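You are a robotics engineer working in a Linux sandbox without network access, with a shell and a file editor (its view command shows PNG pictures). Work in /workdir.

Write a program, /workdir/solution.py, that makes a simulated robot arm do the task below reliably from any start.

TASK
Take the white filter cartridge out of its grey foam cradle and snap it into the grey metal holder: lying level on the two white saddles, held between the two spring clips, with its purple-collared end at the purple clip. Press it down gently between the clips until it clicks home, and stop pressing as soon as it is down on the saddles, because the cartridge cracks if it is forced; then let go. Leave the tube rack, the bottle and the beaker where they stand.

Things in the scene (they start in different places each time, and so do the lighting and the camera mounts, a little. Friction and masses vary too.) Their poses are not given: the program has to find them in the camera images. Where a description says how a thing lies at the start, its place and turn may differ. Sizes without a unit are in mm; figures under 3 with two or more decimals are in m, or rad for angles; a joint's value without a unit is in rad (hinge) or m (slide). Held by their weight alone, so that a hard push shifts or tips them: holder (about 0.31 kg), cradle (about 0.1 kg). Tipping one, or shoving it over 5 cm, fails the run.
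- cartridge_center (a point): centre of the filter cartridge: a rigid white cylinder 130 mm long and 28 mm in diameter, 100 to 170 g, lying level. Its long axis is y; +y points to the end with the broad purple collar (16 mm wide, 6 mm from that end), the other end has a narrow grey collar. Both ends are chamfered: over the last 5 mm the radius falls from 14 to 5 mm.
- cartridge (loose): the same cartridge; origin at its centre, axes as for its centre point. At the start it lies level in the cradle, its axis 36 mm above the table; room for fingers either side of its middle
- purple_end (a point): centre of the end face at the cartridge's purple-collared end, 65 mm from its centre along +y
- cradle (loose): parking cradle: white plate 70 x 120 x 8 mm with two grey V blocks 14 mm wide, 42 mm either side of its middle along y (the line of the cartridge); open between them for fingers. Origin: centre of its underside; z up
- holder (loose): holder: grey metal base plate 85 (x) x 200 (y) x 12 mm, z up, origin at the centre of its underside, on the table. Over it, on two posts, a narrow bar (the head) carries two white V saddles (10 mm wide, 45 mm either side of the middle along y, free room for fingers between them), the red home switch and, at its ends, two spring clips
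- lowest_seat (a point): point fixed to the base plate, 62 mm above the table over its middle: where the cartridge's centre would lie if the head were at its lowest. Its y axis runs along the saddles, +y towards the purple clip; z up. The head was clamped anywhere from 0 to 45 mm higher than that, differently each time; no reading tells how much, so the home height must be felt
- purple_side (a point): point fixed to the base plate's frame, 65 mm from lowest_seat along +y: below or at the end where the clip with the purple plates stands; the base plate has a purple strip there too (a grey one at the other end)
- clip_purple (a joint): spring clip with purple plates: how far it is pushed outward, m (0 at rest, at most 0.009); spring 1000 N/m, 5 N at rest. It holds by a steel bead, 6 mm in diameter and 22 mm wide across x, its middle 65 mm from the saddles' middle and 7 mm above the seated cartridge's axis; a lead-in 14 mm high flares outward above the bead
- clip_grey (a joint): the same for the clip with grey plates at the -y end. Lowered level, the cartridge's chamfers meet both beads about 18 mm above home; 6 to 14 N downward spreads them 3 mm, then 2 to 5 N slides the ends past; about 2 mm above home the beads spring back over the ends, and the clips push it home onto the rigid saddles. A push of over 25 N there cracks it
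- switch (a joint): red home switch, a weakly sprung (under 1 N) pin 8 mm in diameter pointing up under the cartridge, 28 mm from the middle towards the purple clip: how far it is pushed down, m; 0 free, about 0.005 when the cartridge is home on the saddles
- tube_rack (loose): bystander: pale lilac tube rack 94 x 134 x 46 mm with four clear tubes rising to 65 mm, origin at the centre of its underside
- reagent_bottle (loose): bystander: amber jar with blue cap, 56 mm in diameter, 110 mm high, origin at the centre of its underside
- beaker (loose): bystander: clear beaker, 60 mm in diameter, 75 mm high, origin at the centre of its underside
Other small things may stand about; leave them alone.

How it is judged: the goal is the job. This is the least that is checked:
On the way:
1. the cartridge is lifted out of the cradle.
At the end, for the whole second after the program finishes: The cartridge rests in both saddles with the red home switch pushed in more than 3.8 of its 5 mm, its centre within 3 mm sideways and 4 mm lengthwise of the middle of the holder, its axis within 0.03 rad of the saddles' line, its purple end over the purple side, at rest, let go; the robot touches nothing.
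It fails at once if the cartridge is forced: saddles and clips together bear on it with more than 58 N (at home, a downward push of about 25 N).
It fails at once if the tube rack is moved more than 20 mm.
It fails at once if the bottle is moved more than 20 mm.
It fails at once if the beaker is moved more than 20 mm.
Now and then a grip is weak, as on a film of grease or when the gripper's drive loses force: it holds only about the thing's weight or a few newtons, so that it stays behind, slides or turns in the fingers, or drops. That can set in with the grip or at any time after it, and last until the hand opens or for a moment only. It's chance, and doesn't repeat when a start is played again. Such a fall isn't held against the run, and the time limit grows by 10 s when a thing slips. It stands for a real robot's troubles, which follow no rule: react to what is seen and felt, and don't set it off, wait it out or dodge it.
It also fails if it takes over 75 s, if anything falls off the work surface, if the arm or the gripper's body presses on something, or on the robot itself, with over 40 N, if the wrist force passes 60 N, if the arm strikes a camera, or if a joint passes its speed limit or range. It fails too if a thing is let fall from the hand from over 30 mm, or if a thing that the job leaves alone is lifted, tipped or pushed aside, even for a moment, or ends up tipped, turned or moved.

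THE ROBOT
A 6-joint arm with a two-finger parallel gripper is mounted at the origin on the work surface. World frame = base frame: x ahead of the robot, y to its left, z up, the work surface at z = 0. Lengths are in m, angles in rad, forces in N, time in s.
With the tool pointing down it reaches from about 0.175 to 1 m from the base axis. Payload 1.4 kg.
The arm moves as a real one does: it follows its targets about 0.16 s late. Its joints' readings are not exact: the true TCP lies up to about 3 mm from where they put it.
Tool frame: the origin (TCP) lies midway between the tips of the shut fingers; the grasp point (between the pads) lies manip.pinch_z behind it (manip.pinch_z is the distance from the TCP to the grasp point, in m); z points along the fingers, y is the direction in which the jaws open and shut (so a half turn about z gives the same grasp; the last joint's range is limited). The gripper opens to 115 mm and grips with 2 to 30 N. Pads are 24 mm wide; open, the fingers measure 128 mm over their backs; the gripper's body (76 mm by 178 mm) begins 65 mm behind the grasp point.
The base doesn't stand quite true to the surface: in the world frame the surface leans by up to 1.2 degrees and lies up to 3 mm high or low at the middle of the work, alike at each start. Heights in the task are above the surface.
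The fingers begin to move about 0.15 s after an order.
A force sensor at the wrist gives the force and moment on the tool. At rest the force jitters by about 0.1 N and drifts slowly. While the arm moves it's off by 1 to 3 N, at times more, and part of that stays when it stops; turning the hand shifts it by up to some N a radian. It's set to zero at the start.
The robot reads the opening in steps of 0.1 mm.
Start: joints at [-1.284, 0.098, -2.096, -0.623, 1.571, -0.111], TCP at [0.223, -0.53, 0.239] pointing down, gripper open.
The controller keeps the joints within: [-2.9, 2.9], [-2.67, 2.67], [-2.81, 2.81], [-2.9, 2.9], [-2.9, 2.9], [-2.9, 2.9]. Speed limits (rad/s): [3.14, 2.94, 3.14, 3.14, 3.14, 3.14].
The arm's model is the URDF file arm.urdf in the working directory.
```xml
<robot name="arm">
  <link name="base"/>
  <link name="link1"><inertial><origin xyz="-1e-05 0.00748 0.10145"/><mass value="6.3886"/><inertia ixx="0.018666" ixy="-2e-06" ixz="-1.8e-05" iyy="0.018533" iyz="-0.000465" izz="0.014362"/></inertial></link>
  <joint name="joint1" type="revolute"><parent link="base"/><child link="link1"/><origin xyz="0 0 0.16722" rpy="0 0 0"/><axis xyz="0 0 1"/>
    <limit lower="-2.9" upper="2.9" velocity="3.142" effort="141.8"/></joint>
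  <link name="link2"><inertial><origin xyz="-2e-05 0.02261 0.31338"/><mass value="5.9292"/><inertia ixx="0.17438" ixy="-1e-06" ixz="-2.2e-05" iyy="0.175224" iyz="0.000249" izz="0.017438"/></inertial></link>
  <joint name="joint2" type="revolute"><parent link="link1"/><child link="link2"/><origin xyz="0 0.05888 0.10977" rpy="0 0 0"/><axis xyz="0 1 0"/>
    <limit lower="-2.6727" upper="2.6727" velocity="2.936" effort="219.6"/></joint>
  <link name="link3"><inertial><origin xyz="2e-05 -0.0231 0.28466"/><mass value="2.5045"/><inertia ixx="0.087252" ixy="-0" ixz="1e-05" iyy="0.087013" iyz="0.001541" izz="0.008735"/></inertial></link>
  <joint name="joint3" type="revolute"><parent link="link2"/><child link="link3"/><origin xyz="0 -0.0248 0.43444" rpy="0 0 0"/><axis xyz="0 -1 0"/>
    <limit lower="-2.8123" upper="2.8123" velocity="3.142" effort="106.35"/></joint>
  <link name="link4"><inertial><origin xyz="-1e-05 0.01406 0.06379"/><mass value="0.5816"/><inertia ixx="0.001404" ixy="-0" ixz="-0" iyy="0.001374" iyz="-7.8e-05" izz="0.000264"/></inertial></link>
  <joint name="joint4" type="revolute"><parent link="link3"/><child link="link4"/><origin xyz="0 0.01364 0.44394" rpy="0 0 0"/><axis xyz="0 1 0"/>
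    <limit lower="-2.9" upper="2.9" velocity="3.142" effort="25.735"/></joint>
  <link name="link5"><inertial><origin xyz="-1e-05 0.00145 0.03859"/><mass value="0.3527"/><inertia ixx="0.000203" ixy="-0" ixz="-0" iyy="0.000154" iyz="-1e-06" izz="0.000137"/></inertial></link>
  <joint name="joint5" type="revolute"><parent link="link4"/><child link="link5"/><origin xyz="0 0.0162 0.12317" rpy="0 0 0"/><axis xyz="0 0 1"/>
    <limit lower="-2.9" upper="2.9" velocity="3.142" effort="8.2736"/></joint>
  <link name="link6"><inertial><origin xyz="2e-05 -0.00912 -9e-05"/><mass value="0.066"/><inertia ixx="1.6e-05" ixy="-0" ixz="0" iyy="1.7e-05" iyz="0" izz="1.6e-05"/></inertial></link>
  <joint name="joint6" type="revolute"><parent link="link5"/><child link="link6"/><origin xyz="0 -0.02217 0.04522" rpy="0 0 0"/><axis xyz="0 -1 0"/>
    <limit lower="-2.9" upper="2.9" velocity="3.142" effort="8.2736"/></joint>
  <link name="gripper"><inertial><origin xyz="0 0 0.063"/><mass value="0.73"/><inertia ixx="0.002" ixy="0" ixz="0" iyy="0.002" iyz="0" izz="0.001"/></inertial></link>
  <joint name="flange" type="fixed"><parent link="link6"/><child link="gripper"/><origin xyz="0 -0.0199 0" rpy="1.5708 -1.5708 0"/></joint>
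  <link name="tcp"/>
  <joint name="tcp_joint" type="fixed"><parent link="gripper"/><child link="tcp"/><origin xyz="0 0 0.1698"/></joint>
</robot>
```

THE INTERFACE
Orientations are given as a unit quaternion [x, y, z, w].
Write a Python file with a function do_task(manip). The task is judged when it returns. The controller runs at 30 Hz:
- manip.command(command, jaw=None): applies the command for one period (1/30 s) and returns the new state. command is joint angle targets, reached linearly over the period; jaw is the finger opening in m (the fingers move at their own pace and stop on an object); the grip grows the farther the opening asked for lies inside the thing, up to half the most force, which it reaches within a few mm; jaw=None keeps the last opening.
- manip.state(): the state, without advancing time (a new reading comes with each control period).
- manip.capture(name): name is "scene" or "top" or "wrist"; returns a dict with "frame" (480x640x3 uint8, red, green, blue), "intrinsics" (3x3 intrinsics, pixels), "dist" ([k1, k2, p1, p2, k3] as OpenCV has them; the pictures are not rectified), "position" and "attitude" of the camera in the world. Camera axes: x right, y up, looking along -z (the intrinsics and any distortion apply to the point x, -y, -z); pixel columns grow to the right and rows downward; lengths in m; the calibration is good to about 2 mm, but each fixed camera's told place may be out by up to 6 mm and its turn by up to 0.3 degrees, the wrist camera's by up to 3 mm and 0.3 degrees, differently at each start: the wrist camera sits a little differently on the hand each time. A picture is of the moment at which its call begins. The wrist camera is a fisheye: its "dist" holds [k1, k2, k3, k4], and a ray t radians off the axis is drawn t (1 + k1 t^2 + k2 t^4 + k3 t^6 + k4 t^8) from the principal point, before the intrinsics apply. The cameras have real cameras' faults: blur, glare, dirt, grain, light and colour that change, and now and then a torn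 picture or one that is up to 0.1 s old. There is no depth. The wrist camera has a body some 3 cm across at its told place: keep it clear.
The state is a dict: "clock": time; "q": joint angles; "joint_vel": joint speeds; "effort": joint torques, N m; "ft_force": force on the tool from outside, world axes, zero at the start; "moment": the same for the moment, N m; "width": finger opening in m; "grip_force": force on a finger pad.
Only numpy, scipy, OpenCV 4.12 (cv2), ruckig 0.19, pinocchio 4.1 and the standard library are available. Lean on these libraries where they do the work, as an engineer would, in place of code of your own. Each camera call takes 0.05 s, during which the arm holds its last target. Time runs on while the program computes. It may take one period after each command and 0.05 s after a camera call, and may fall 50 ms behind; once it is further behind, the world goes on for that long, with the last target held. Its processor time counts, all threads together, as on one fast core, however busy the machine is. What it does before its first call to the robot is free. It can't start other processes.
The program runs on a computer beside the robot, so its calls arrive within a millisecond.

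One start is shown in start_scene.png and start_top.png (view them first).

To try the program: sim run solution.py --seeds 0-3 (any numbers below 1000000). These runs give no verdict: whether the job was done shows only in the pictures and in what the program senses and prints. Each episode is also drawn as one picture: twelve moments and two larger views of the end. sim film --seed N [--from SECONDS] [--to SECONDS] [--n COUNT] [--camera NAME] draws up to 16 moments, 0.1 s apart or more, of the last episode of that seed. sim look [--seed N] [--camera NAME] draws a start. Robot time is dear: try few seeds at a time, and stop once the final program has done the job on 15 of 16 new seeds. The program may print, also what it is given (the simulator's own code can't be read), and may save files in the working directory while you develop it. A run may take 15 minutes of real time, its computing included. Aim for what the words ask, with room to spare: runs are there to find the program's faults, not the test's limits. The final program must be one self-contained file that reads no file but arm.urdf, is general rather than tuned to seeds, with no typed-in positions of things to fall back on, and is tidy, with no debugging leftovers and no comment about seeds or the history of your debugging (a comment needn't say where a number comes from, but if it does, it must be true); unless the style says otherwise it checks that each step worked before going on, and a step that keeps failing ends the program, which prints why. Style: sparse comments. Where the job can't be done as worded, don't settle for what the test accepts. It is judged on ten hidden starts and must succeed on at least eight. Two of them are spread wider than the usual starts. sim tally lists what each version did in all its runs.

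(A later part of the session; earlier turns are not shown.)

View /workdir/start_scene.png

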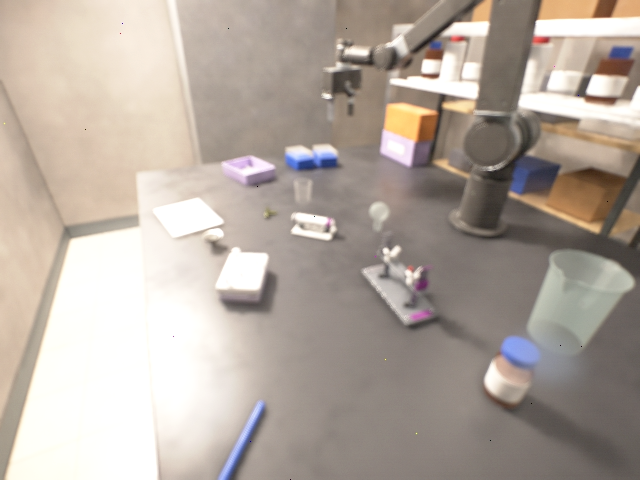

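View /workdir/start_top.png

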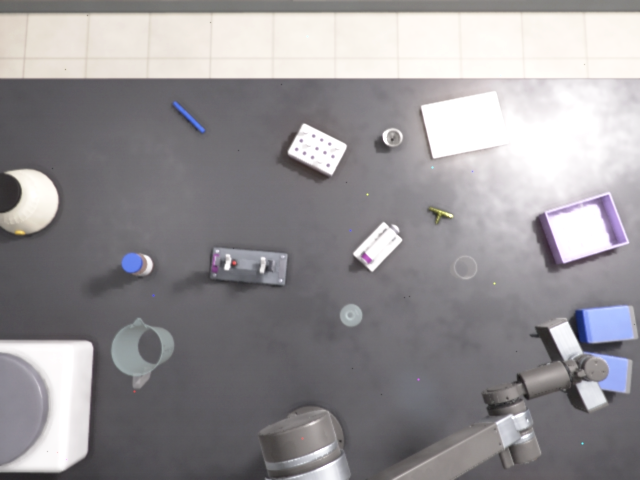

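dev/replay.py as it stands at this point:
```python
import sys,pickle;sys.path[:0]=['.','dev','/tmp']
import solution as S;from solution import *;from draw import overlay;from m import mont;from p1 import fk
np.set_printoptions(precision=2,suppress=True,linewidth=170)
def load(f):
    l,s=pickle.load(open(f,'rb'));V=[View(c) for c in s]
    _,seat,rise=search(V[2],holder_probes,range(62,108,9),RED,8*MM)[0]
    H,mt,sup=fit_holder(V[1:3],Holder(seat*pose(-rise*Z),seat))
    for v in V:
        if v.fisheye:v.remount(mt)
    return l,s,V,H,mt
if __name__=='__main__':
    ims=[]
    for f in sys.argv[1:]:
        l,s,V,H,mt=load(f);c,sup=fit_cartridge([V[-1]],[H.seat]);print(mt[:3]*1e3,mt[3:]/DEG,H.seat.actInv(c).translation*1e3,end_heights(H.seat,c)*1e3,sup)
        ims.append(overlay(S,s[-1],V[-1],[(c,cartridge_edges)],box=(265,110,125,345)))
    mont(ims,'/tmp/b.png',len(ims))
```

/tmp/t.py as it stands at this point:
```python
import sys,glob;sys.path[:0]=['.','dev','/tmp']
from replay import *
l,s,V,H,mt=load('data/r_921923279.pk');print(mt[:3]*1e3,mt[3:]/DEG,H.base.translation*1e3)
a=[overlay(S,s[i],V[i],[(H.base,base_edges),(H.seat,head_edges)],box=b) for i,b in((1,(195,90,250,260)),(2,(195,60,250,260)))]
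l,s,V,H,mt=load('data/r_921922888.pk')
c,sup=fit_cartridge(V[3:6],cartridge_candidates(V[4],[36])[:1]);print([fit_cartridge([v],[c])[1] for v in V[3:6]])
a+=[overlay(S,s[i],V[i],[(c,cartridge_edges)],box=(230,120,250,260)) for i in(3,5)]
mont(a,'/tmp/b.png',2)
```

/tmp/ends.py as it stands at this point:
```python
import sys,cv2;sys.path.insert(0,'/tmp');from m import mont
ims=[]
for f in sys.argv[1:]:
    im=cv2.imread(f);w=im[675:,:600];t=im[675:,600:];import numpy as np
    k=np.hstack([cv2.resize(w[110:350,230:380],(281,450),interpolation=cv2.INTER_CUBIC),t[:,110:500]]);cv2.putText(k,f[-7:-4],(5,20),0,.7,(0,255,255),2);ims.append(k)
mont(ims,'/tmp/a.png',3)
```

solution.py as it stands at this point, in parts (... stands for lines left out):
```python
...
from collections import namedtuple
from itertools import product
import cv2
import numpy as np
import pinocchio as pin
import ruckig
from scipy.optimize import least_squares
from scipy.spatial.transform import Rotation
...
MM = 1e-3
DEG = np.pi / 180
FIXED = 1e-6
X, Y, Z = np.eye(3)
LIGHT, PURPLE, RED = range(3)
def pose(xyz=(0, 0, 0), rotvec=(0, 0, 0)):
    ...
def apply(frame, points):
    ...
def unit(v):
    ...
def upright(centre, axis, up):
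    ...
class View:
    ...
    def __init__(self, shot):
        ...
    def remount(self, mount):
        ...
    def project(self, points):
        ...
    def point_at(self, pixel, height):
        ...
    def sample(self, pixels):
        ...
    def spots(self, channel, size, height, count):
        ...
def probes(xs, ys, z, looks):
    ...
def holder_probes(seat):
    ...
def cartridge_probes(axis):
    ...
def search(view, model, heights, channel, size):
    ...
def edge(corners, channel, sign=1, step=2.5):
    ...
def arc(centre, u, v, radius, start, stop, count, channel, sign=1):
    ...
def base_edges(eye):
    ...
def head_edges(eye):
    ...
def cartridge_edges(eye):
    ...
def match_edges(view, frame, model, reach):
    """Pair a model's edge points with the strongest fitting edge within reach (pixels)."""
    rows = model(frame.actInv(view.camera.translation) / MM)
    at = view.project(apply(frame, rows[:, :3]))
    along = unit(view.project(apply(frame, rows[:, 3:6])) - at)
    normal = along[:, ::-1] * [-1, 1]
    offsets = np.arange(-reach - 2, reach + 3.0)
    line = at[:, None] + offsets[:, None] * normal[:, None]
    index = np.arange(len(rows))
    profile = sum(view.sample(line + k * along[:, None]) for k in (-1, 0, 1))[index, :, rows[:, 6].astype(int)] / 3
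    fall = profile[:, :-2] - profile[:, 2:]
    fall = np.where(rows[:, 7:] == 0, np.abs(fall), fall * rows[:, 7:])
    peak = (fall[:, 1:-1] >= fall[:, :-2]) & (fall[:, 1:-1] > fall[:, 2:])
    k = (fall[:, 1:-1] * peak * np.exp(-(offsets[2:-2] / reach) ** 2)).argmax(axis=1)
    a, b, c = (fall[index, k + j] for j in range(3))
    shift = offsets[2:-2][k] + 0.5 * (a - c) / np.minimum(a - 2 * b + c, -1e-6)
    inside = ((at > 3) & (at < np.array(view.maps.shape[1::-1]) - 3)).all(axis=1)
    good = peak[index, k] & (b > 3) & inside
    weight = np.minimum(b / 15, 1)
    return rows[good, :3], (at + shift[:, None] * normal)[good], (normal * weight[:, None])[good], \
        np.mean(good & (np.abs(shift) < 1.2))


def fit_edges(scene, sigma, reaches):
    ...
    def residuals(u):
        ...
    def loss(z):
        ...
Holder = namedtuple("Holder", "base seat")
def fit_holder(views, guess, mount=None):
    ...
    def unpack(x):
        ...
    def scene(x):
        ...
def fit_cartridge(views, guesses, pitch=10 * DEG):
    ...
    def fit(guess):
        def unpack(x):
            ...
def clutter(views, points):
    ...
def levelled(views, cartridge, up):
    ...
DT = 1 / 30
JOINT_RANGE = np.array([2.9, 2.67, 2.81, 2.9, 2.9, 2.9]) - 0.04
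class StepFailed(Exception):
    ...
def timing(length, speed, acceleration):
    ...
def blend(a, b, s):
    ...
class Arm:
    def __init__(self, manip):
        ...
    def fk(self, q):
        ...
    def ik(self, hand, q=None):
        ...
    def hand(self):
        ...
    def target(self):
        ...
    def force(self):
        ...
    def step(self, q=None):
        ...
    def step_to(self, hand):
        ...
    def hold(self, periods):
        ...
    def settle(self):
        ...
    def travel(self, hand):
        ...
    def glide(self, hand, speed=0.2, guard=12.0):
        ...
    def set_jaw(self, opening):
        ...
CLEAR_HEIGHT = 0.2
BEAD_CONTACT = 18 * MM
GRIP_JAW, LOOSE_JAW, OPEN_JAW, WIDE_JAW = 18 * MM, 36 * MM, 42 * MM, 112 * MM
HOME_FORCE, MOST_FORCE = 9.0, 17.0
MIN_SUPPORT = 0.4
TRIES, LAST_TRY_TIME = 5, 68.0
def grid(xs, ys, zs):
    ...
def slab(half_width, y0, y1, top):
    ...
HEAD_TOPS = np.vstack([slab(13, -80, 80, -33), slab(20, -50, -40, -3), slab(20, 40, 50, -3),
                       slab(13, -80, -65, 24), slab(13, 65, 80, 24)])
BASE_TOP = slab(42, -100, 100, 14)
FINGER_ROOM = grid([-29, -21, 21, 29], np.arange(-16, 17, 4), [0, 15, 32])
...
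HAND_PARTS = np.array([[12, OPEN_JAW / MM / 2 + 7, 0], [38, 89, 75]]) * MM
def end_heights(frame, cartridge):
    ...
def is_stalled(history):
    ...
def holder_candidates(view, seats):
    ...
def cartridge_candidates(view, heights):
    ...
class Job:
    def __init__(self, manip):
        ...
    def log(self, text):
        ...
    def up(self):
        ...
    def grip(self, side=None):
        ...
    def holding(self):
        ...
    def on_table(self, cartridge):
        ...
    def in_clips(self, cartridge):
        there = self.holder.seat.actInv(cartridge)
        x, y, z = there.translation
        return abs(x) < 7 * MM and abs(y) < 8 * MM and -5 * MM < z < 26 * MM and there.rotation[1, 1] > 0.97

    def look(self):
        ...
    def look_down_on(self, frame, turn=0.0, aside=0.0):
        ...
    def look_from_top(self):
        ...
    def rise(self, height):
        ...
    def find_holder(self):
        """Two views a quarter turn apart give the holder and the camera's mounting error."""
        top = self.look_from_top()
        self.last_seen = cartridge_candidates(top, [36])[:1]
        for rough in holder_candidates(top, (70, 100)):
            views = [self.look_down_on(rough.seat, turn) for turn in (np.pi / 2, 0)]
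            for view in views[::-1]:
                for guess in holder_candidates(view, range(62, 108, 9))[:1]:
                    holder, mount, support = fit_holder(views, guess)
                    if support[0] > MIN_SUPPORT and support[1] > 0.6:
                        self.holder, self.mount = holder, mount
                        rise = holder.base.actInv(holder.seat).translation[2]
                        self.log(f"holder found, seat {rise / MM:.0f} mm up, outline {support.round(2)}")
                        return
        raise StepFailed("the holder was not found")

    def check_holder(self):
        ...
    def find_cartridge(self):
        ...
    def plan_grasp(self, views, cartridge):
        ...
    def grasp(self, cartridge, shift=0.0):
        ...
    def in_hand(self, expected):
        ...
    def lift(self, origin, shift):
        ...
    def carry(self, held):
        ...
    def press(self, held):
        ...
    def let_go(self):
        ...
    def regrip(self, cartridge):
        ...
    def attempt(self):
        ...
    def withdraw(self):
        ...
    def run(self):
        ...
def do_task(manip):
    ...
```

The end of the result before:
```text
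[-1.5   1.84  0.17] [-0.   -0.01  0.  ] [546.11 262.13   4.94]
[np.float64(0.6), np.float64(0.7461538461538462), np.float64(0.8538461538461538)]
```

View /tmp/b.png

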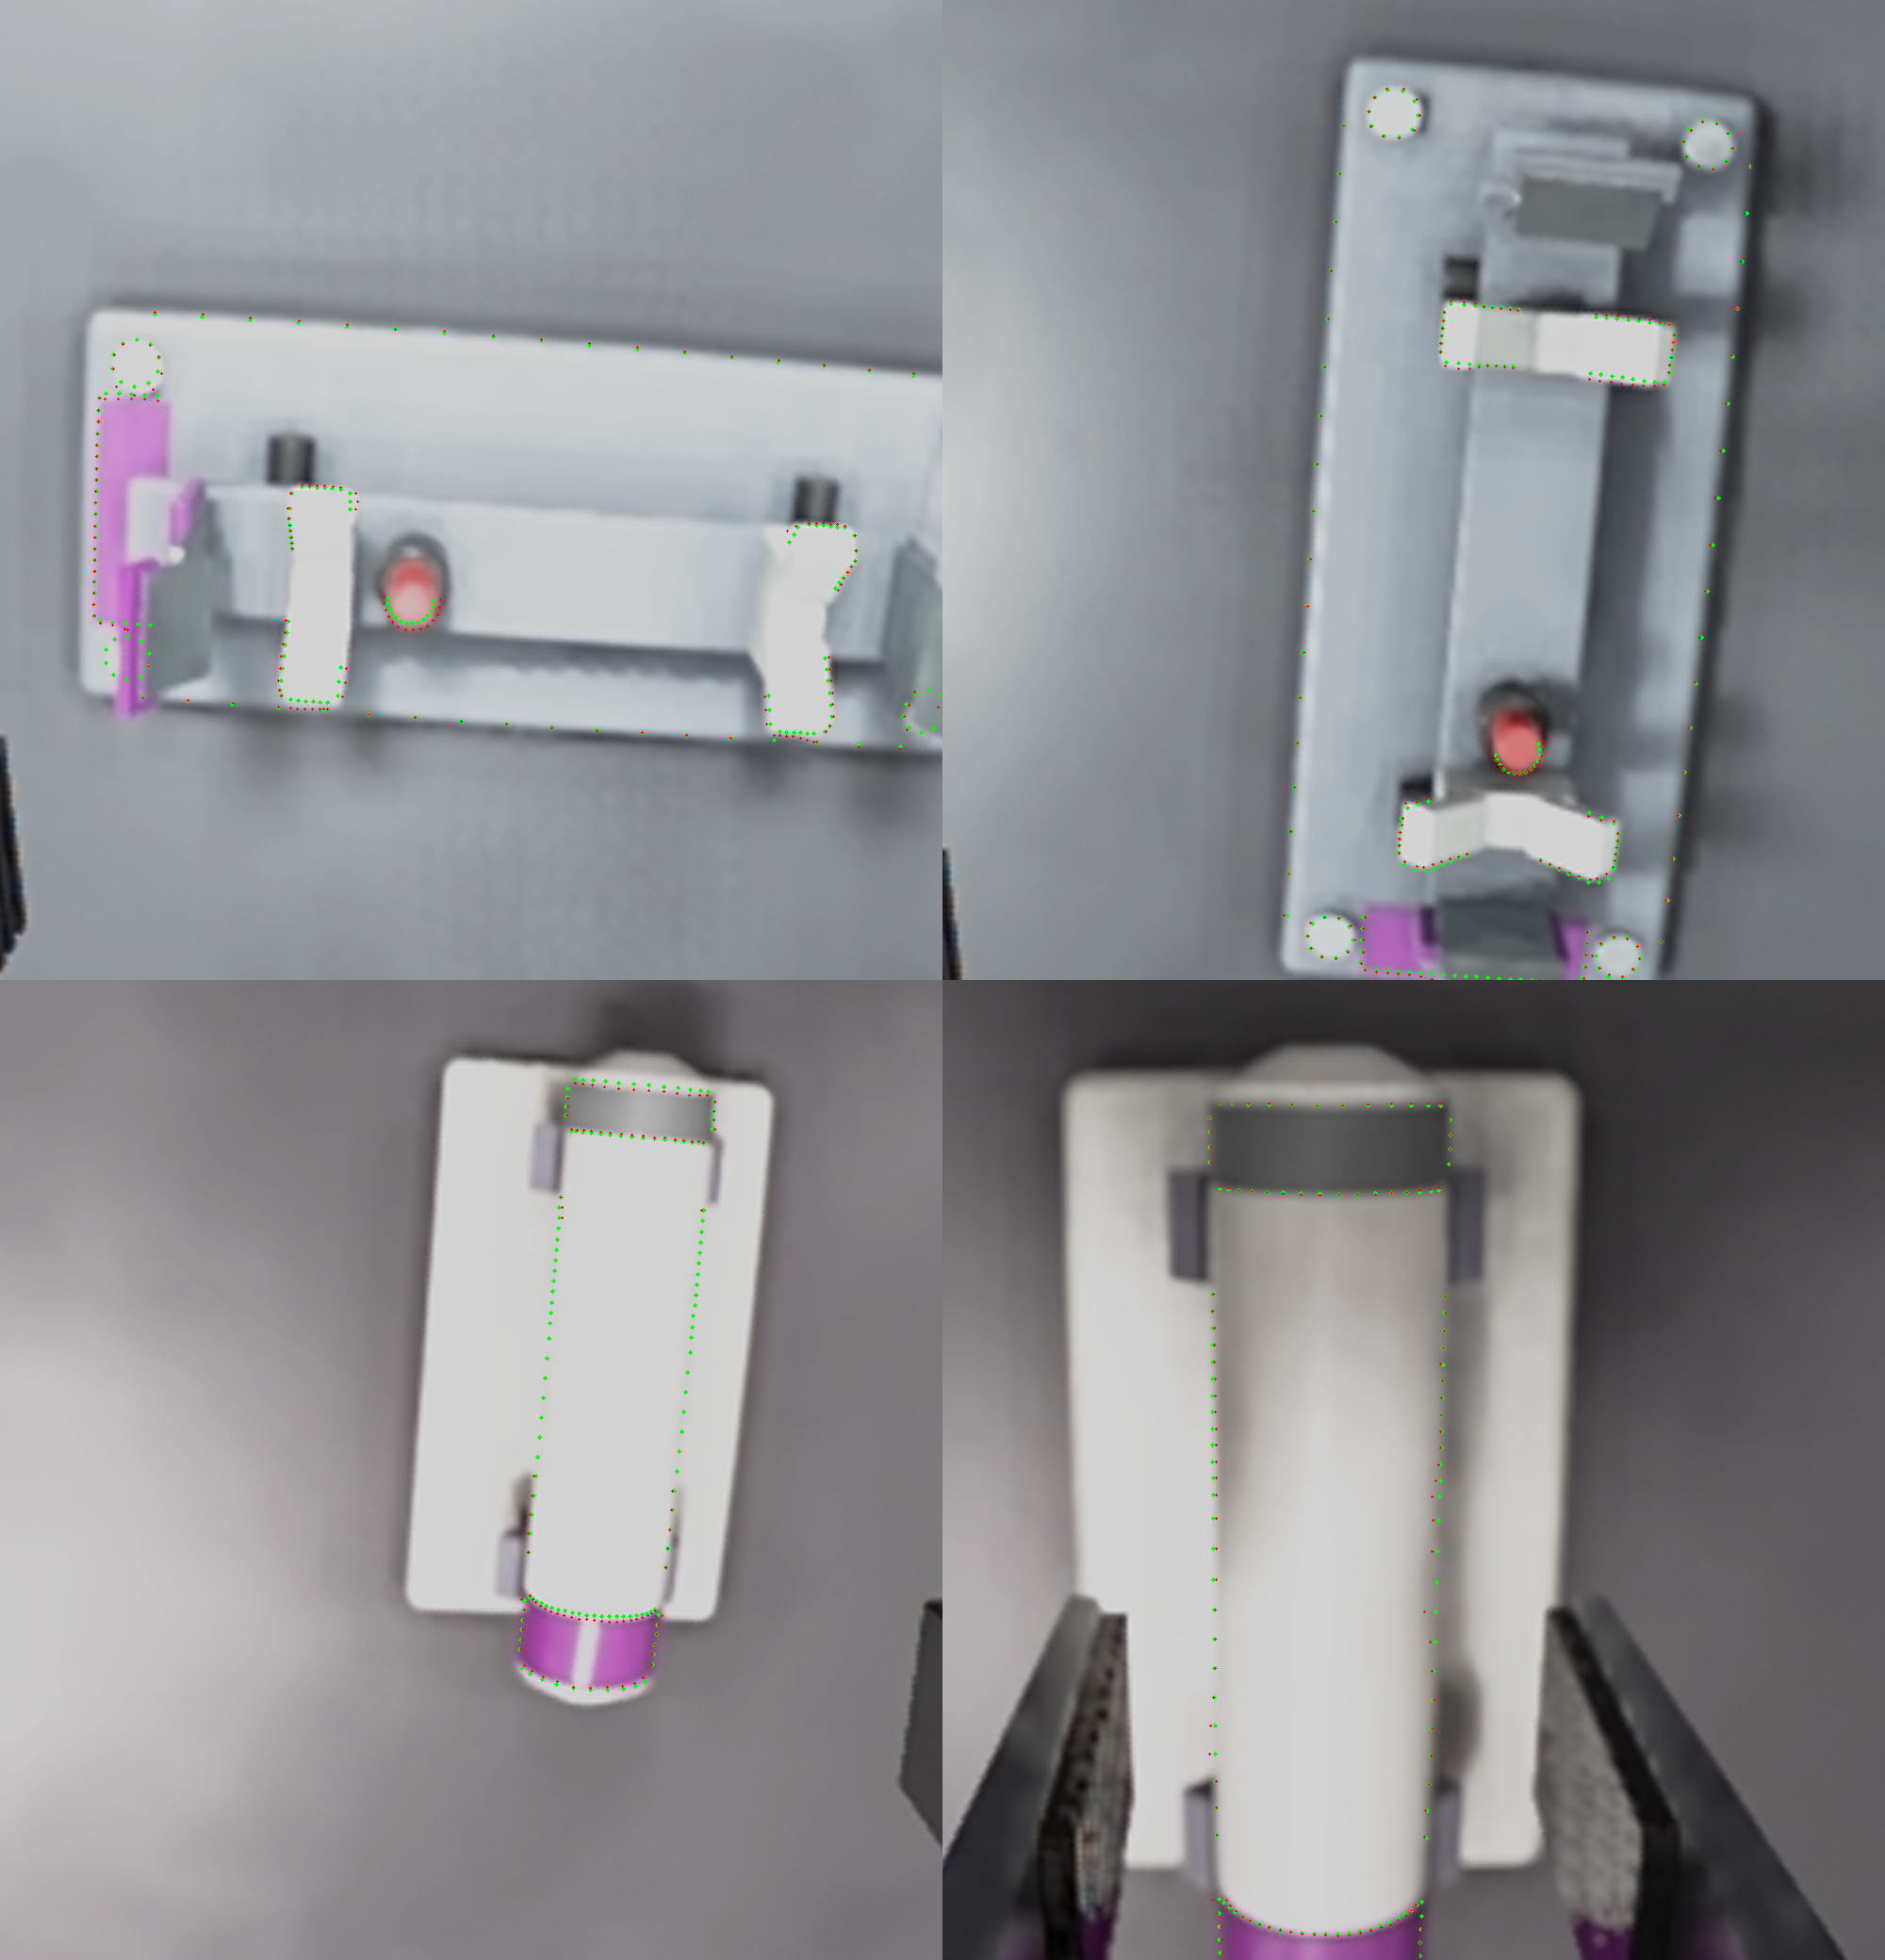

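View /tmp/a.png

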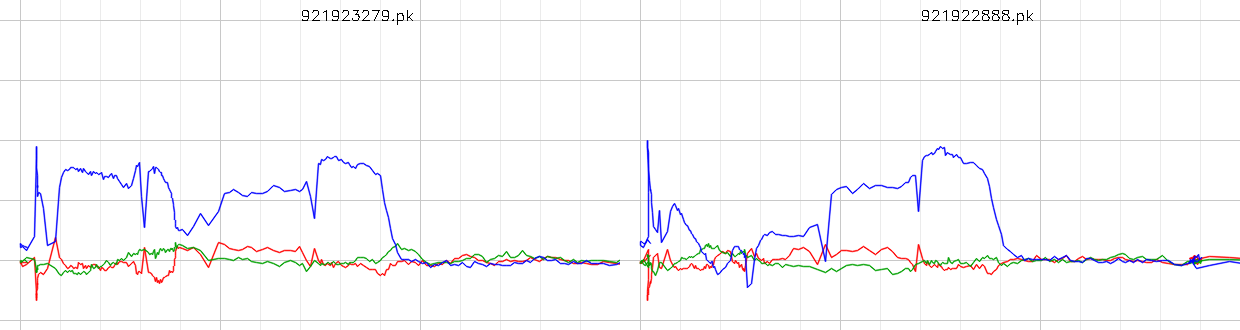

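```bash
cd /workdir; sed -i 's/np.abs(shift) < 1.2/np.abs(shift) < 1.6/; s/support\[1\] > 0.6:/support[1] > 0.55:/; s/and -5 \* MM < z < 26 \* MM/and -9 * MM < z < 26 * MM/' solution.py
cat > /tmp/t.py <<'E'
import sys,glob;sys.path[:0]=['.','dev','/tmp']
from replay import *
for f in sorted(glob.glob('data/r_*'))[-13:]:
    l,s,V,H,mt=load(f)
    sup=fit_holder(V[1:3],H)[2];bad=fit_holder(V[1:3],Holder(*[p*pose((.02,.02,0),(0,0,.3)) for p in H]))[2]
    for v in V[1:3]:v.remount(mt)
    o=[]
    for sc,T,h in search(V[3],cartridge_probes,(14,36,90),PURPLE,20*MM)[:3]:
        o.append('%.2f/%.2f'%(sc,fit_cartridge([V[3]],[T*pose(rotvec=t*DEG*Z) for t in(0,-4,4)],3*DEG)[1]))
    print(f[-9:],sup,'wrong start',bad,o,[round(float(x[0]),2) for v in V[1:3] for x in search(v,holder_probes,range(62,108,9),RED,8*MM)[:1]])
E
python3 /tmp/t.py
```

```text
804130.pk [0.75 0.99] wrong start [0.1  0.18] ['0.83/0.74', '0.47/0.24', '0.45/0.25'] [0.86, 0.78]
806094.pk [0.73 0.96] wrong start [0.13 0.11] ['0.65/0.18', '0.64/0.18', '0.53/0.03'] [0.86, 0.87]
820211.pk [0.73 0.95] wrong start [0.14 0.09] ['0.87/0.75', '0.65/0.12', '0.64/0.08'] [0.82, 0.86]
821071.pk [0.67 0.96] wrong start [0.11 0.05] ['0.87/0.70', '0.46/0.19', '0.41/0.19'] [0.83, 0.76]
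857200.pk [0.64 0.95] wrong start [0.06 0.15] ['0.97/0.85', '0.71/0.39', '0.61/0.14'] [0.87, 0.84]
857280.pk [0.73 0.98] wrong start [0.13 0.13] ['0.96/0.82', '0.60/0.08', '0.58/0.22'] [0.85, 0.81]
857305.pk [0.78 0.99] wrong start [0.1  0.21] ['0.93/0.85', '0.48/0.23', '0.45/0.23'] [0.86, 0.78]
858319.pk [0.8  0.96] wrong start [0.07 0.1 ] ['0.97/0.98', '0.55/0.33', '0.51/0.33'] [0.89, 0.78]
871616.pk [0.73 0.98] wrong start [0.11 0.15] ['0.94/0.85', '0.63/0.44', '0.45/0.31'] [0.86, 0.84]
876704.pk [0.8  0.96] wrong start [0.1 0.1] ['0.97/0.98', '0.55/0.32', '0.52/0.35'] [0.88, 0.84]
879410.pk [0.7  0.99] wrong start [0.09 0.17] ['0.93/0.85', '0.47/0.22', '0.45/0.22'] [0.82, 0.79]
922888.pk [0.69 0.96] wrong start [0.1  0.11] ['0.94/0.72', '0.76/0.15', '0.62/0.20'] [0.82, 0.78]
923279.pk [0.79 0.76] wrong start [0.08 0.13] ['0.96/0.85', '0.53/0.39', '0.42/0.28'] [0.74, 0.8]
```

```bash
cd /workdir; md5sum solution.py; sim run solution.py --seeds 2000-2007 | tee /tmp/o1.txt | grep -v drawn; sim run solution.py --seeds 2008-2015 | tee /tmp/o2.txt | grep -v drawn
```

```text
3134b901d35ff355864f0d29f4a6b28f  solution.py
seed 2000: ran (26.42 s)
  peaks (forces smoothed over 0.04 s; joint_speed as a share of its limit): {'wrist_N': 8.8, 'joint_speed': 0.57}
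  printed:
      3.7 s  holder found, seat 82 mm up, outline [0.76 0.95]
      8.2 s  cartridge found, outline 0.68
     14.1 s  over the holder, [ 0.1 -1.7] mm along and up from a perfect grasp
     22.2 s  press ended -0.4 mm from the seat as seen, at 9.0 N, peak 9.2 N: home
     23.5 s  let go, ends [-0.8 -0.8] mm above the seat, outline 0.65
     25.1 s  done: the cartridge is home and let go
seed 2001: ran (27.02 s, 0.07 s of it while the program computed)
  peaks (forces smoothed over 0.04 s; joint_speed as a share of its limit): {'wrist_N': 8.53, 'joint_speed': 0.57}
  printed:
      3.8 s  holder found, seat 99 mm up, outline [0.69 0.83]
      8.5 s  cartridge found, outline 0.80
     14.7 s  over the holder, [-0.5 -1.3] mm along and up from a perfect grasp
     22.8 s  press ended +0.4 mm from the seat as seen, at 9.0 N, peak 9.3 N: home
     24.1 s  let go, ends [0.5 0.2] mm above the seat, outline 0.97
     25.7 s  done: the cartridge is home and let go
seed 2002: ran (27.69 s, 0.28 s of it while the program computed)
  peaks (forces smoothed over 0.04 s; joint_speed as a share of its limit): {'wrist_N': 9.34, 'joint_speed': 0.57}
  printed:
      3.8 s  holder found, seat 73 mm up, outline [0.84 0.98]
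      8.4 s  cartridge found, outline 0.82
     14.6 s  over the holder, [-0.5  0.5] mm along and up from a perfect grasp
     23.3 s  press ended -1.8 mm from the seat as seen, at 9.0 N, peak 9.1 N: home
     24.7 s  let go, ends [-0.6 -1.8] mm above the seat, outline 0.88
     26.4 s  done: the cartridge is home and let go
seed 2003: ran (37.04 s, 0.23 s of it while the program computed)
  peaks (forces smoothed over 0.04 s; joint_speed as a share of its limit): {'wrist_N': 10.8, 'joint_speed': 0.57}
  printed:
      3.7 s  holder found, seat 102 mm up, outline [0.71 0.9 ]
      8.6 s  cartridge found, outline 0.82
     12.0 s  the cartridge slipped out of the fingers
     17.7 s  cartridge found, outline 0.76
     24.3 s  over the holder, [-0.2  0.2] mm along and up from a perfect grasp
     32.8 s  press ended -0.6 mm from the seat as seen, at 11.0 N, peak 11.0 N: home
     34.2 s  let go, ends [ 0.6 -0.6] mm above the seat, outline 0.89
     35.7 s  done: the cartridge is home and let go
seed 2004: ran (52.08 s, 0.42 s of it while the program computed)
  peaks (forces smoothed over 0.04 s; joint_speed as a share of its limit): {'wrist_N': 10.49, 'joint_speed': 0.57}
  printed:
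      3.6 s  holder found, seat 80 mm up, outline [0.67 0.83]
      8.7 s  cartridge found, outline 0.61
     14.0 s  the cartridge did not come up firmly and was put back
     19.7 s  cartridge found, outline 0.59
     25.0 s  the cartridge did not come up firmly and was put back
     30.7 s  cartridge found, outline 0.63
     37.1 s  over the holder, [-1.6  3. ] mm along and up from a perfect grasp
     39.9 s  the grasp is too far off to press with: gripping it afresh on the beads
     41.2 s  let go, ends [18.3 17.6] mm above the seat, outline 0.58
     47.7 s  press ended +0.2 mm from the seat as seen, at 9.3 N, peak 9.3 N: home
     49.1 s  let go, ends [0.9 0.3] mm above the seat, outline 0.77
     50.8 s  done: the cartridge is home and let go
seed 2005: ran (28.28 s)
  peaks (forces smoothed over 0.04 s; joint_speed as a share of its limit): {'wrist_N': 10.5, 'joint_speed': 0.57}
  printed:
      4.5 s  holder found, seat 70 mm up, outline [0.84 0.98]
      9.1 s  cartridge found, outline 0.89
     15.4 s  over the holder, [ 0.1 -0.8] mm along and up from a perfect grasp
     23.9 s  press ended -1.8 mm from the seat as seen, at 9.5 N, peak 9.9 N: home
     25.3 s  let go, ends [-1.8 -0.6] mm above the seat, outline 0.92
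     27.0 s  done: the cartridge is home and let go
seed 2006: ran (27.38 s)
  peaks (forces smoothed over 0.04 s; joint_speed as a share of its limit): {'wrist_N': 8.84, 'joint_speed': 0.57}
  printed:
      4.2 s  holder found, seat 77 mm up, outline [0.76 0.95]
      8.8 s  cartridge found, outline 0.84
     14.9 s  over the holder, [-0.5  0.4] mm along and up from a perfect grasp
     23.1 s  press ended -1.0 mm from the seat as seen, at 9.3 N, peak 9.4 N: home
     24.4 s  let go, ends [ 0.2 -0.6] mm above the seat, outline 0.91
     26.1 s  done: the cartridge is home and let go
seed 2007: ran (27.62 s, 0.07 s of it while the program computed)
  peaks (forces smoothed over 0.04 s; joint_speed as a share of its limit): {'wrist_N': 8.76, 'joint_speed': 0.57}
  printed:
      3.7 s  holder found, seat 73 mm up, outline [0.75 0.63]
      8.2 s  cartridge found, outline 0.63
     14.3 s  over the holder, [-0.  -0.6] mm along and up from a perfect grasp
     23.2 s  press ended -3.1 mm from the seat as seen, at 9.1 N, peak 9.3 N: home
     24.6 s  let go, ends [-1.5 -2.2] mm above the seat, outline 0.91
     26.3 s  done: the cartridge is home and let go
8 run
seed 2008: ran (26.72 s, 0.17 s of it while the program computed)
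  peaks (forces smoothed over 0.04 s; joint_speed as a share of its limit): {'wrist_N': 7.87, 'joint_speed': 0.57}
  printed:
      3.6 s  holder found, seat 98 mm up, outline [0.69 0.91]
      8.2 s  cartridge found, outline 0.51
     14.5 s  over the holder, [-0.2  0.2] mm along and up from a perfect grasp
     22.5 s  press ended +0.5 mm from the seat as seen, at 9.4 N, peak 9.8 N: home
     23.8 s  let go, ends [-1.7  0.4] mm above the seat, outline 0.84
     25.4 s  done: the cartridge is home and let go
seed 2009: ran (28.77 s, 0.06 s of it while the program computed)
  peaks (forces smoothed over 0.04 s; joint_speed as a share of its limit): {'wrist_N': 8.27, 'joint_speed': 0.57}
  printed:
      4.3 s  holder found, seat 91 mm up, outline [0.75 0.95]
      9.3 s  cartridge found, outline 0.46
     15.8 s  over the holder, [-0.6 -1.8] mm along and up from a perfect grasp
     24.6 s  press ended -1.7 mm from the seat as seen, at 9.1 N, peak 9.9 N: home
     25.9 s  let go, ends [-1.5 -1.6] mm above the seat, outline 0.91
     27.5 s  done: the cartridge is home and let go
seed 2010: ran (31.42 s)
  peaks (forces smoothed over 0.04 s; joint_speed as a share of its limit): {'wrist_N': 8.93, 'joint_speed': 0.57}
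  printed:
      4.4 s  holder found, seat 86 mm up, outline [0.8  0.98]
      9.4 s  cartridge found, outline 0.72
     16.1 s  over the holder, [0.1 0.4] mm along and up from a perfect grasp
     27.0 s  press ended -6.9 mm from the seat as seen, at 9.2 N, peak 9.2 N: home
     28.5 s  let go, ends [ 0.1 -2.2] mm above the seat, outline 0.94
     30.1 s  done: the cartridge is home and let go
seed 2011: ran (27.68 s, 0.23 s of it while the program computed)
  peaks (forces smoothed over 0.04 s; joint_speed as a share of its limit): {'wrist_N': 8.22, 'joint_speed': 0.57}
  printed:
      3.8 s  holder found, seat 70 mm up, outline [0.86 0.98]
      8.4 s  cartridge found, outline 0.81
     14.8 s  over the holder, [-0.2 -0.6] mm along and up from a perfect grasp
     23.4 s  press ended -0.4 mm from the seat as seen, at 9.2 N, peak 9.2 N: home
     24.7 s  let go, ends [0.7 0.2] mm above the seat, outline 0.86
     26.4 s  done: the cartridge is home and let go
seed 2012: ran (28.9 s, 0.05 s of it while the program computed)
  peaks (forces smoothed over 0.04 s; joint_speed as a share of its limit): {'wrist_N': 8.76, 'joint_speed': 0.57}
  printed:
      4.3 s  holder found, seat 101 mm up, outline [0.69 0.89]
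      9.1 s  cartridge found, outline 0.82
     15.7 s  over the holder, [-0.3  0.9] mm along and up from a perfect grasp
     24.6 s  press ended -2.0 mm from the seat as seen, at 10.0 N, peak 10.0 N: home
     26.0 s  let go, ends [-0.7 -2.2] mm above the seat, outline 0.95
     27.6 s  done: the cartridge is home and let go
seed 2013: ran (28.25 s, 0.13 s of it while the program computed)
  peaks (forces smoothed over 0.04 s; joint_speed as a share of its limit): {'wrist_N': 9.61, 'joint_speed': 0.57}
  printed:
      3.7 s  holder found, seat 74 mm up, outline [0.74 1.  ]
      8.6 s  cartridge found, outline 0.86
     15.0 s  over the holder, [-0.1 -1.2] mm along and up from a perfect grasp
     23.9 s  press ended -2.0 mm from the seat as seen, at 10.3 N, peak 10.3 N: home
     25.3 s  let go, ends [-2.7 -0.5] mm above the seat, outline 0.88
     26.9 s  done: the cartridge is home and let go
seed 2014: ran (29.36 s, 0.21 s of it while the program computed)
  peaks (forces smoothed over 0.04 s; joint_speed as a share of its limit): {'wrist_N': 8.52, 'joint_speed': 0.57}
  printed:
      4.4 s  holder found, seat 91 mm up, outline [0.67 0.94]
      9.3 s  cartridge found, outline 0.72
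     16.2 s  over the holder, [0.2 0.2] mm along and up from a perfect grasp
     25.1 s  press ended -1.4 mm from the seat as seen, at 9.0 N, peak 9.4 N: home
     26.5 s  let go, ends [-0.8 -1.9] mm above the seat, outline 0.86
     28.1 s  done: the cartridge is home and let go
seed 2015: ran (26.87 s, 0.05 s of it while the program computed)
  peaks (forces smoothed over 0.04 s; joint_speed as a share of its limit): {'wrist_N': 8.29, 'joint_speed': 0.57}
  printed:
      3.9 s  holder found, seat 94 mm up, outline [0.59 0.95]
      8.6 s  cartridge found, outline 0.70
     14.7 s  over the holder, [-0.2 -0.3] mm along and up from a perfect grasp
     22.7 s  press ended -0.1 mm from the seat as seen, at 9.1 N, peak 9.1 N: home
     24.0 s  let go, ends [-1.6 -0.1] mm above the seat, outline 0.87
     25.6 s  done: the cartridge is home and let go
8 run
```

```bash
cd /workdir; F=$(cat /tmp/o1.txt /tmp/o2.txt | grep drawn | awk '{print $NF}'); sed -i "s/f\[-7:-4\]/f[-8:-4]/; s#mont(ims,'/tmp/a.png',3)#mont(ims,'/tmp/a.png',4,.75)#" /tmp/ends.py; python3 /tmp/ends.py $F; sim film --seed 2004 --from 10.5 --to 41 --n 16 --camera wrist
```

View /tmp/a.png

```text
picture: /workdir/pics/part_1_2004.png
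```

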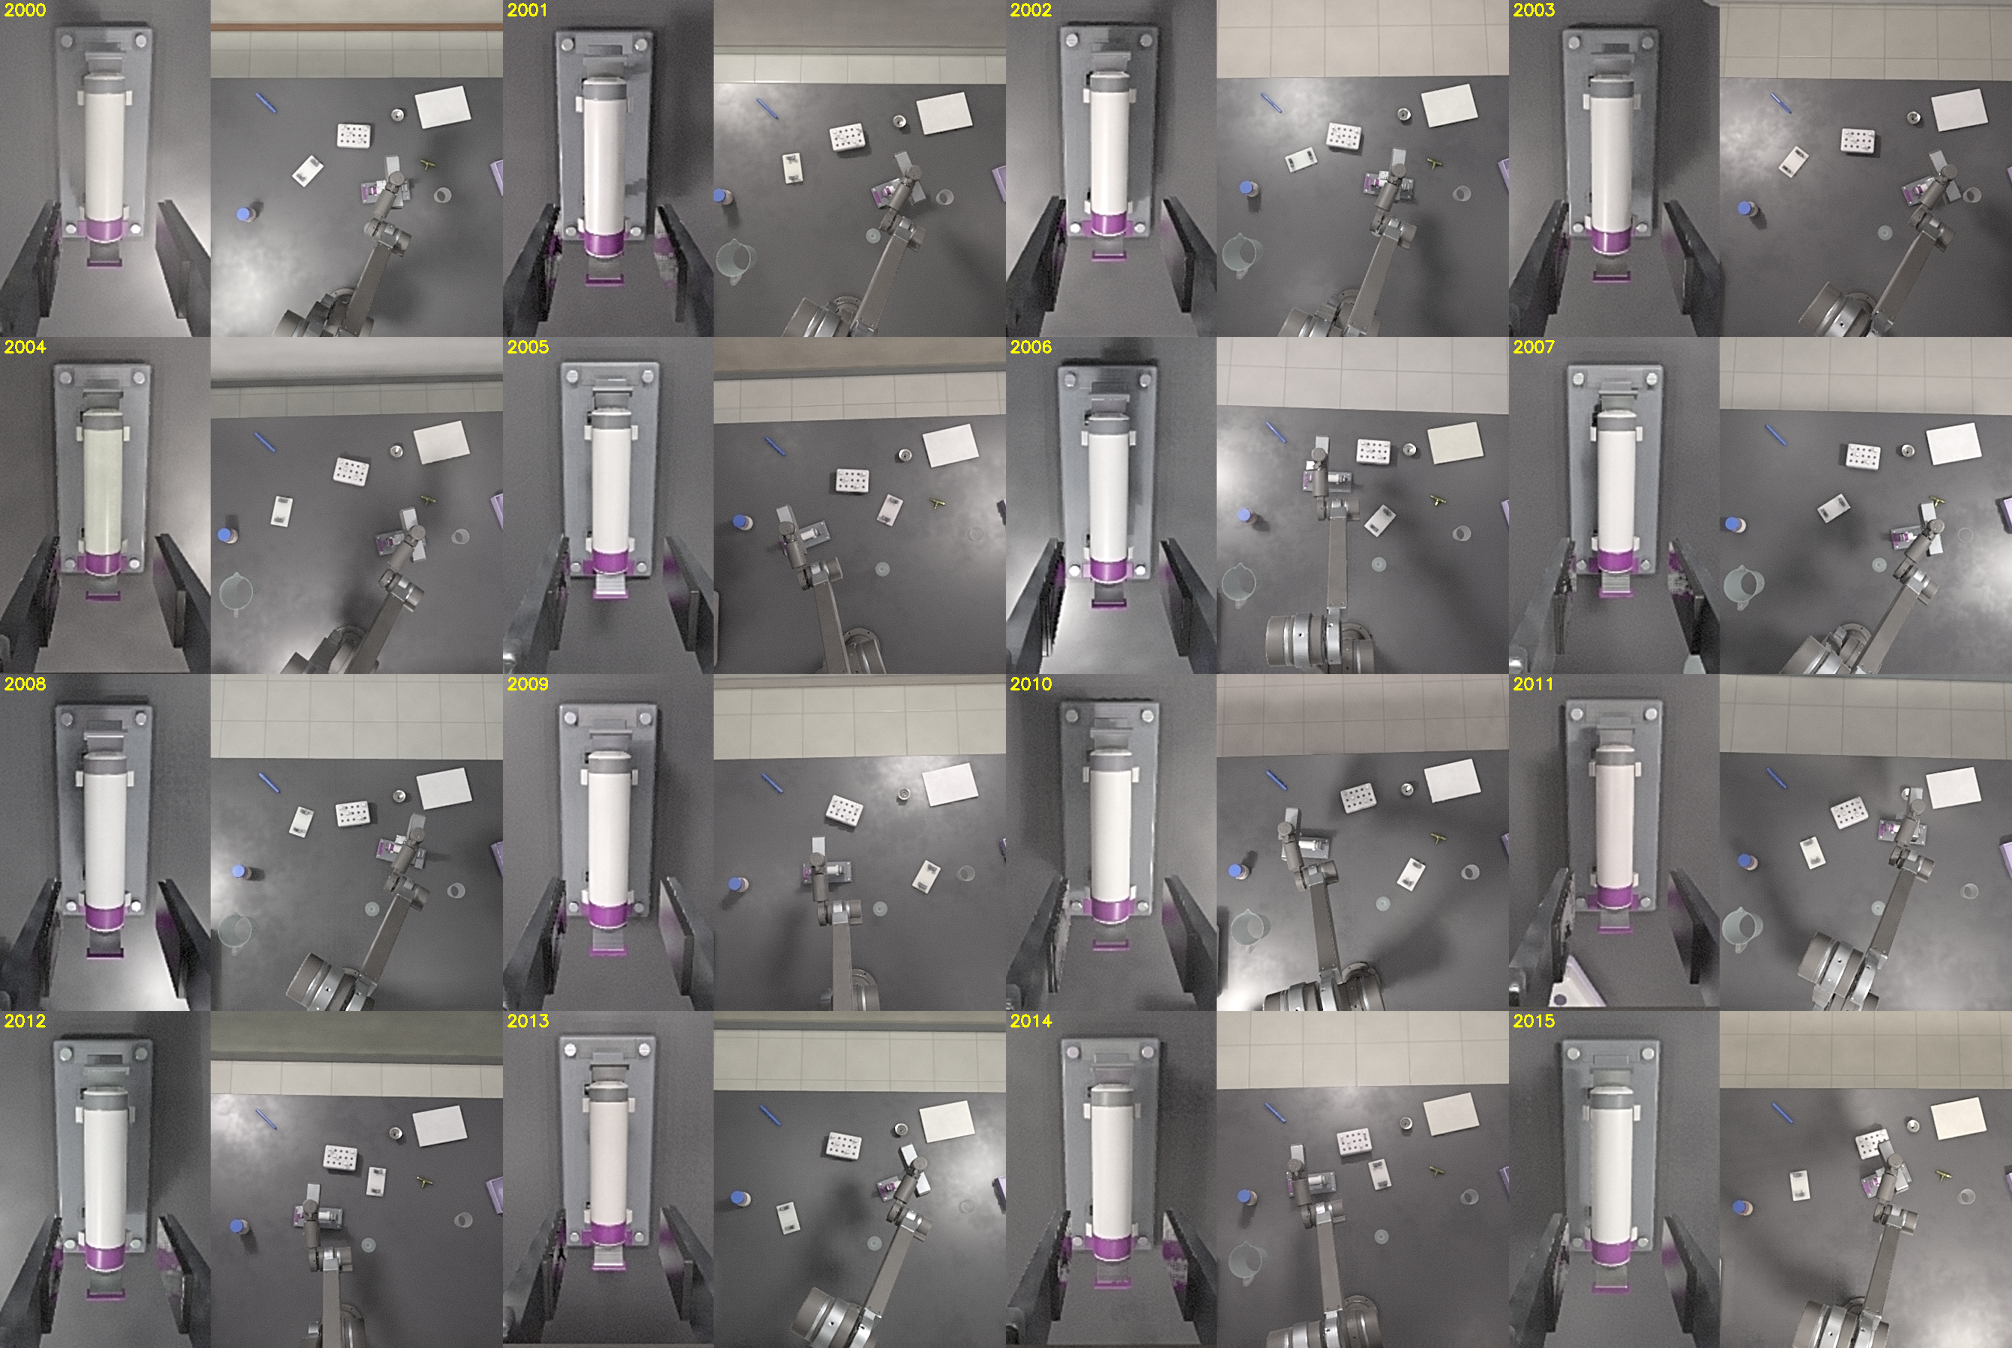

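View /workdir/pics/part_1_2004.png

```bash
cd /workdir; sim tally; md5sum solution.py; grep -n -i "seed\|pickle\|open(\|debug" solution.py; wc -l solution.py; rm -rf __pycache__
```

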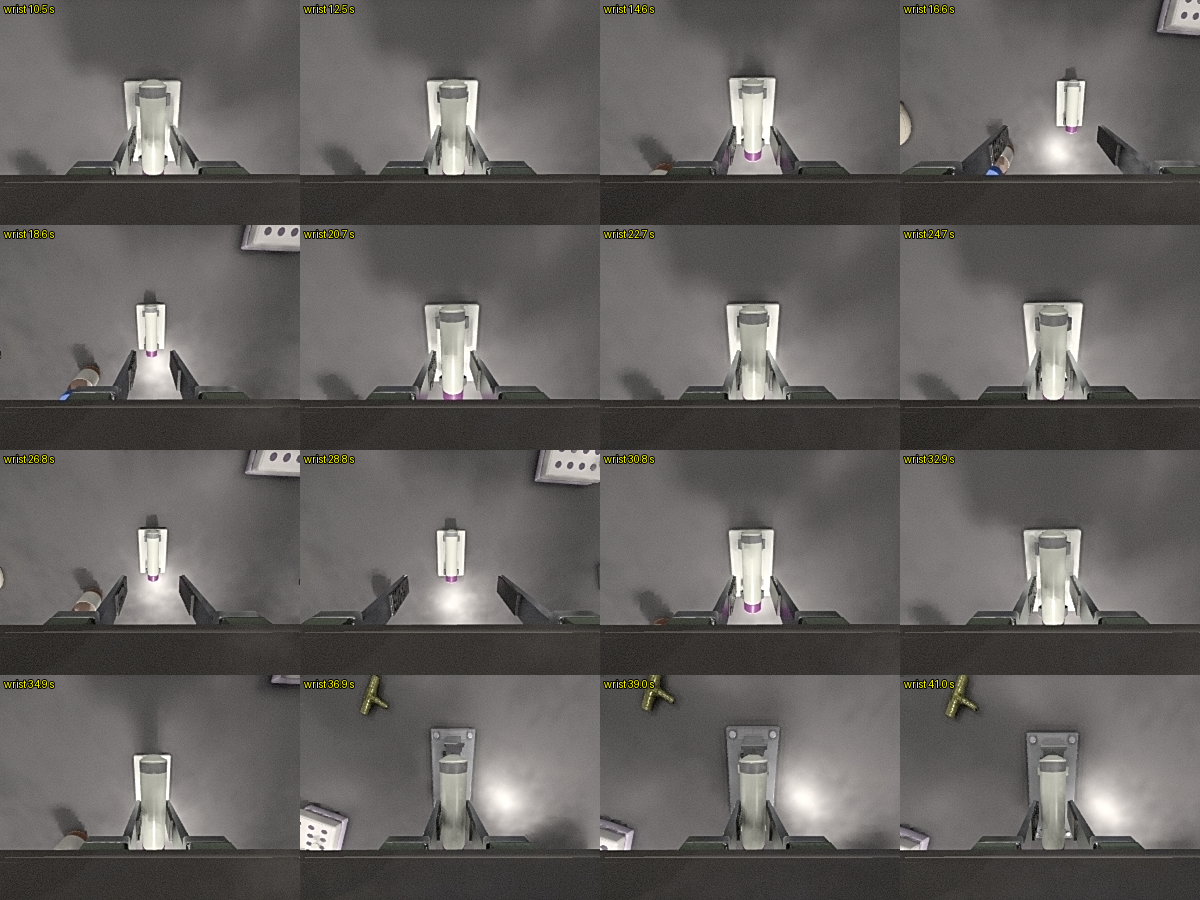

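```text
versions 1-2: 2 runs
version 3, dev/t1.py: 1 runs, on seeds 1; peak wrist force 9 N, highest fall 0 mm, largest shift of a thing to be left alone 0 mm
version 4, dev/t.py: 4 runs, on seeds 11,18,22,32; peak wrist force 9 N, highest fall 0 mm, largest shift of a thing to be left alone 1 mm
version 5, dev/t_40.py: 1 runs, on seeds 40; peak wrist force 12 N, highest fall 28 mm, largest shift of a thing to be left alone 0 mm
version 6, dev/t_41.py: 1 runs, on seeds 41; peak wrist force 11 N, highest fall 0 mm, largest shift of a thing to be left alone 1 mm
version 7, dev/t_42.py: 1 runs, on seeds 42; peak wrist force 8 N, highest fall 0 mm, largest shift of a thing to be left alone 1 mm
version 8, dev/t_43,44.py: 2 runs, on seeds 43-44; peak wrist force 30 N, highest fall 102 mm, largest shift of a thing to be left alone 10 mm
version 9, dev/t_45,46.py: 2 runs, on seeds 45-46; peak wrist force 10 N, highest fall 0 mm, largest shift of a thing to be left alone 1 mm
version 10, dev/t.py: 4 runs, on seeds 43-44,47-48; peak wrist force 8 N, highest fall 100 mm, largest shift of a thing to be left alone 6 mm
version 11, dev/t.py: 3 runs, on seeds 11,43,47; peak wrist force 10 N, highest fall 2 mm, largest shift of a thing to be left alone 2 mm
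version 12, solution.py: 8 runs, on seeds 100-107; peak wrist force 9 N, highest fall 0 mm, largest shift of a thing to be left alone 1 mm
version 13, dev/t.py: 2 runs, on seeds 105-106; peak wrist force 9 N, highest fall 0 mm, largest shift of a thing to be left alone 0 mm
version 14, solution.py as it stands: 16 runs, on seeds 2000-2015; peak wrist force 11 N, highest fall 0 mm, largest shift of a thing to be left alone 2 mm
3134b901d35ff355864f0d29f4a6b28f  solution.py
768 solution.py
```

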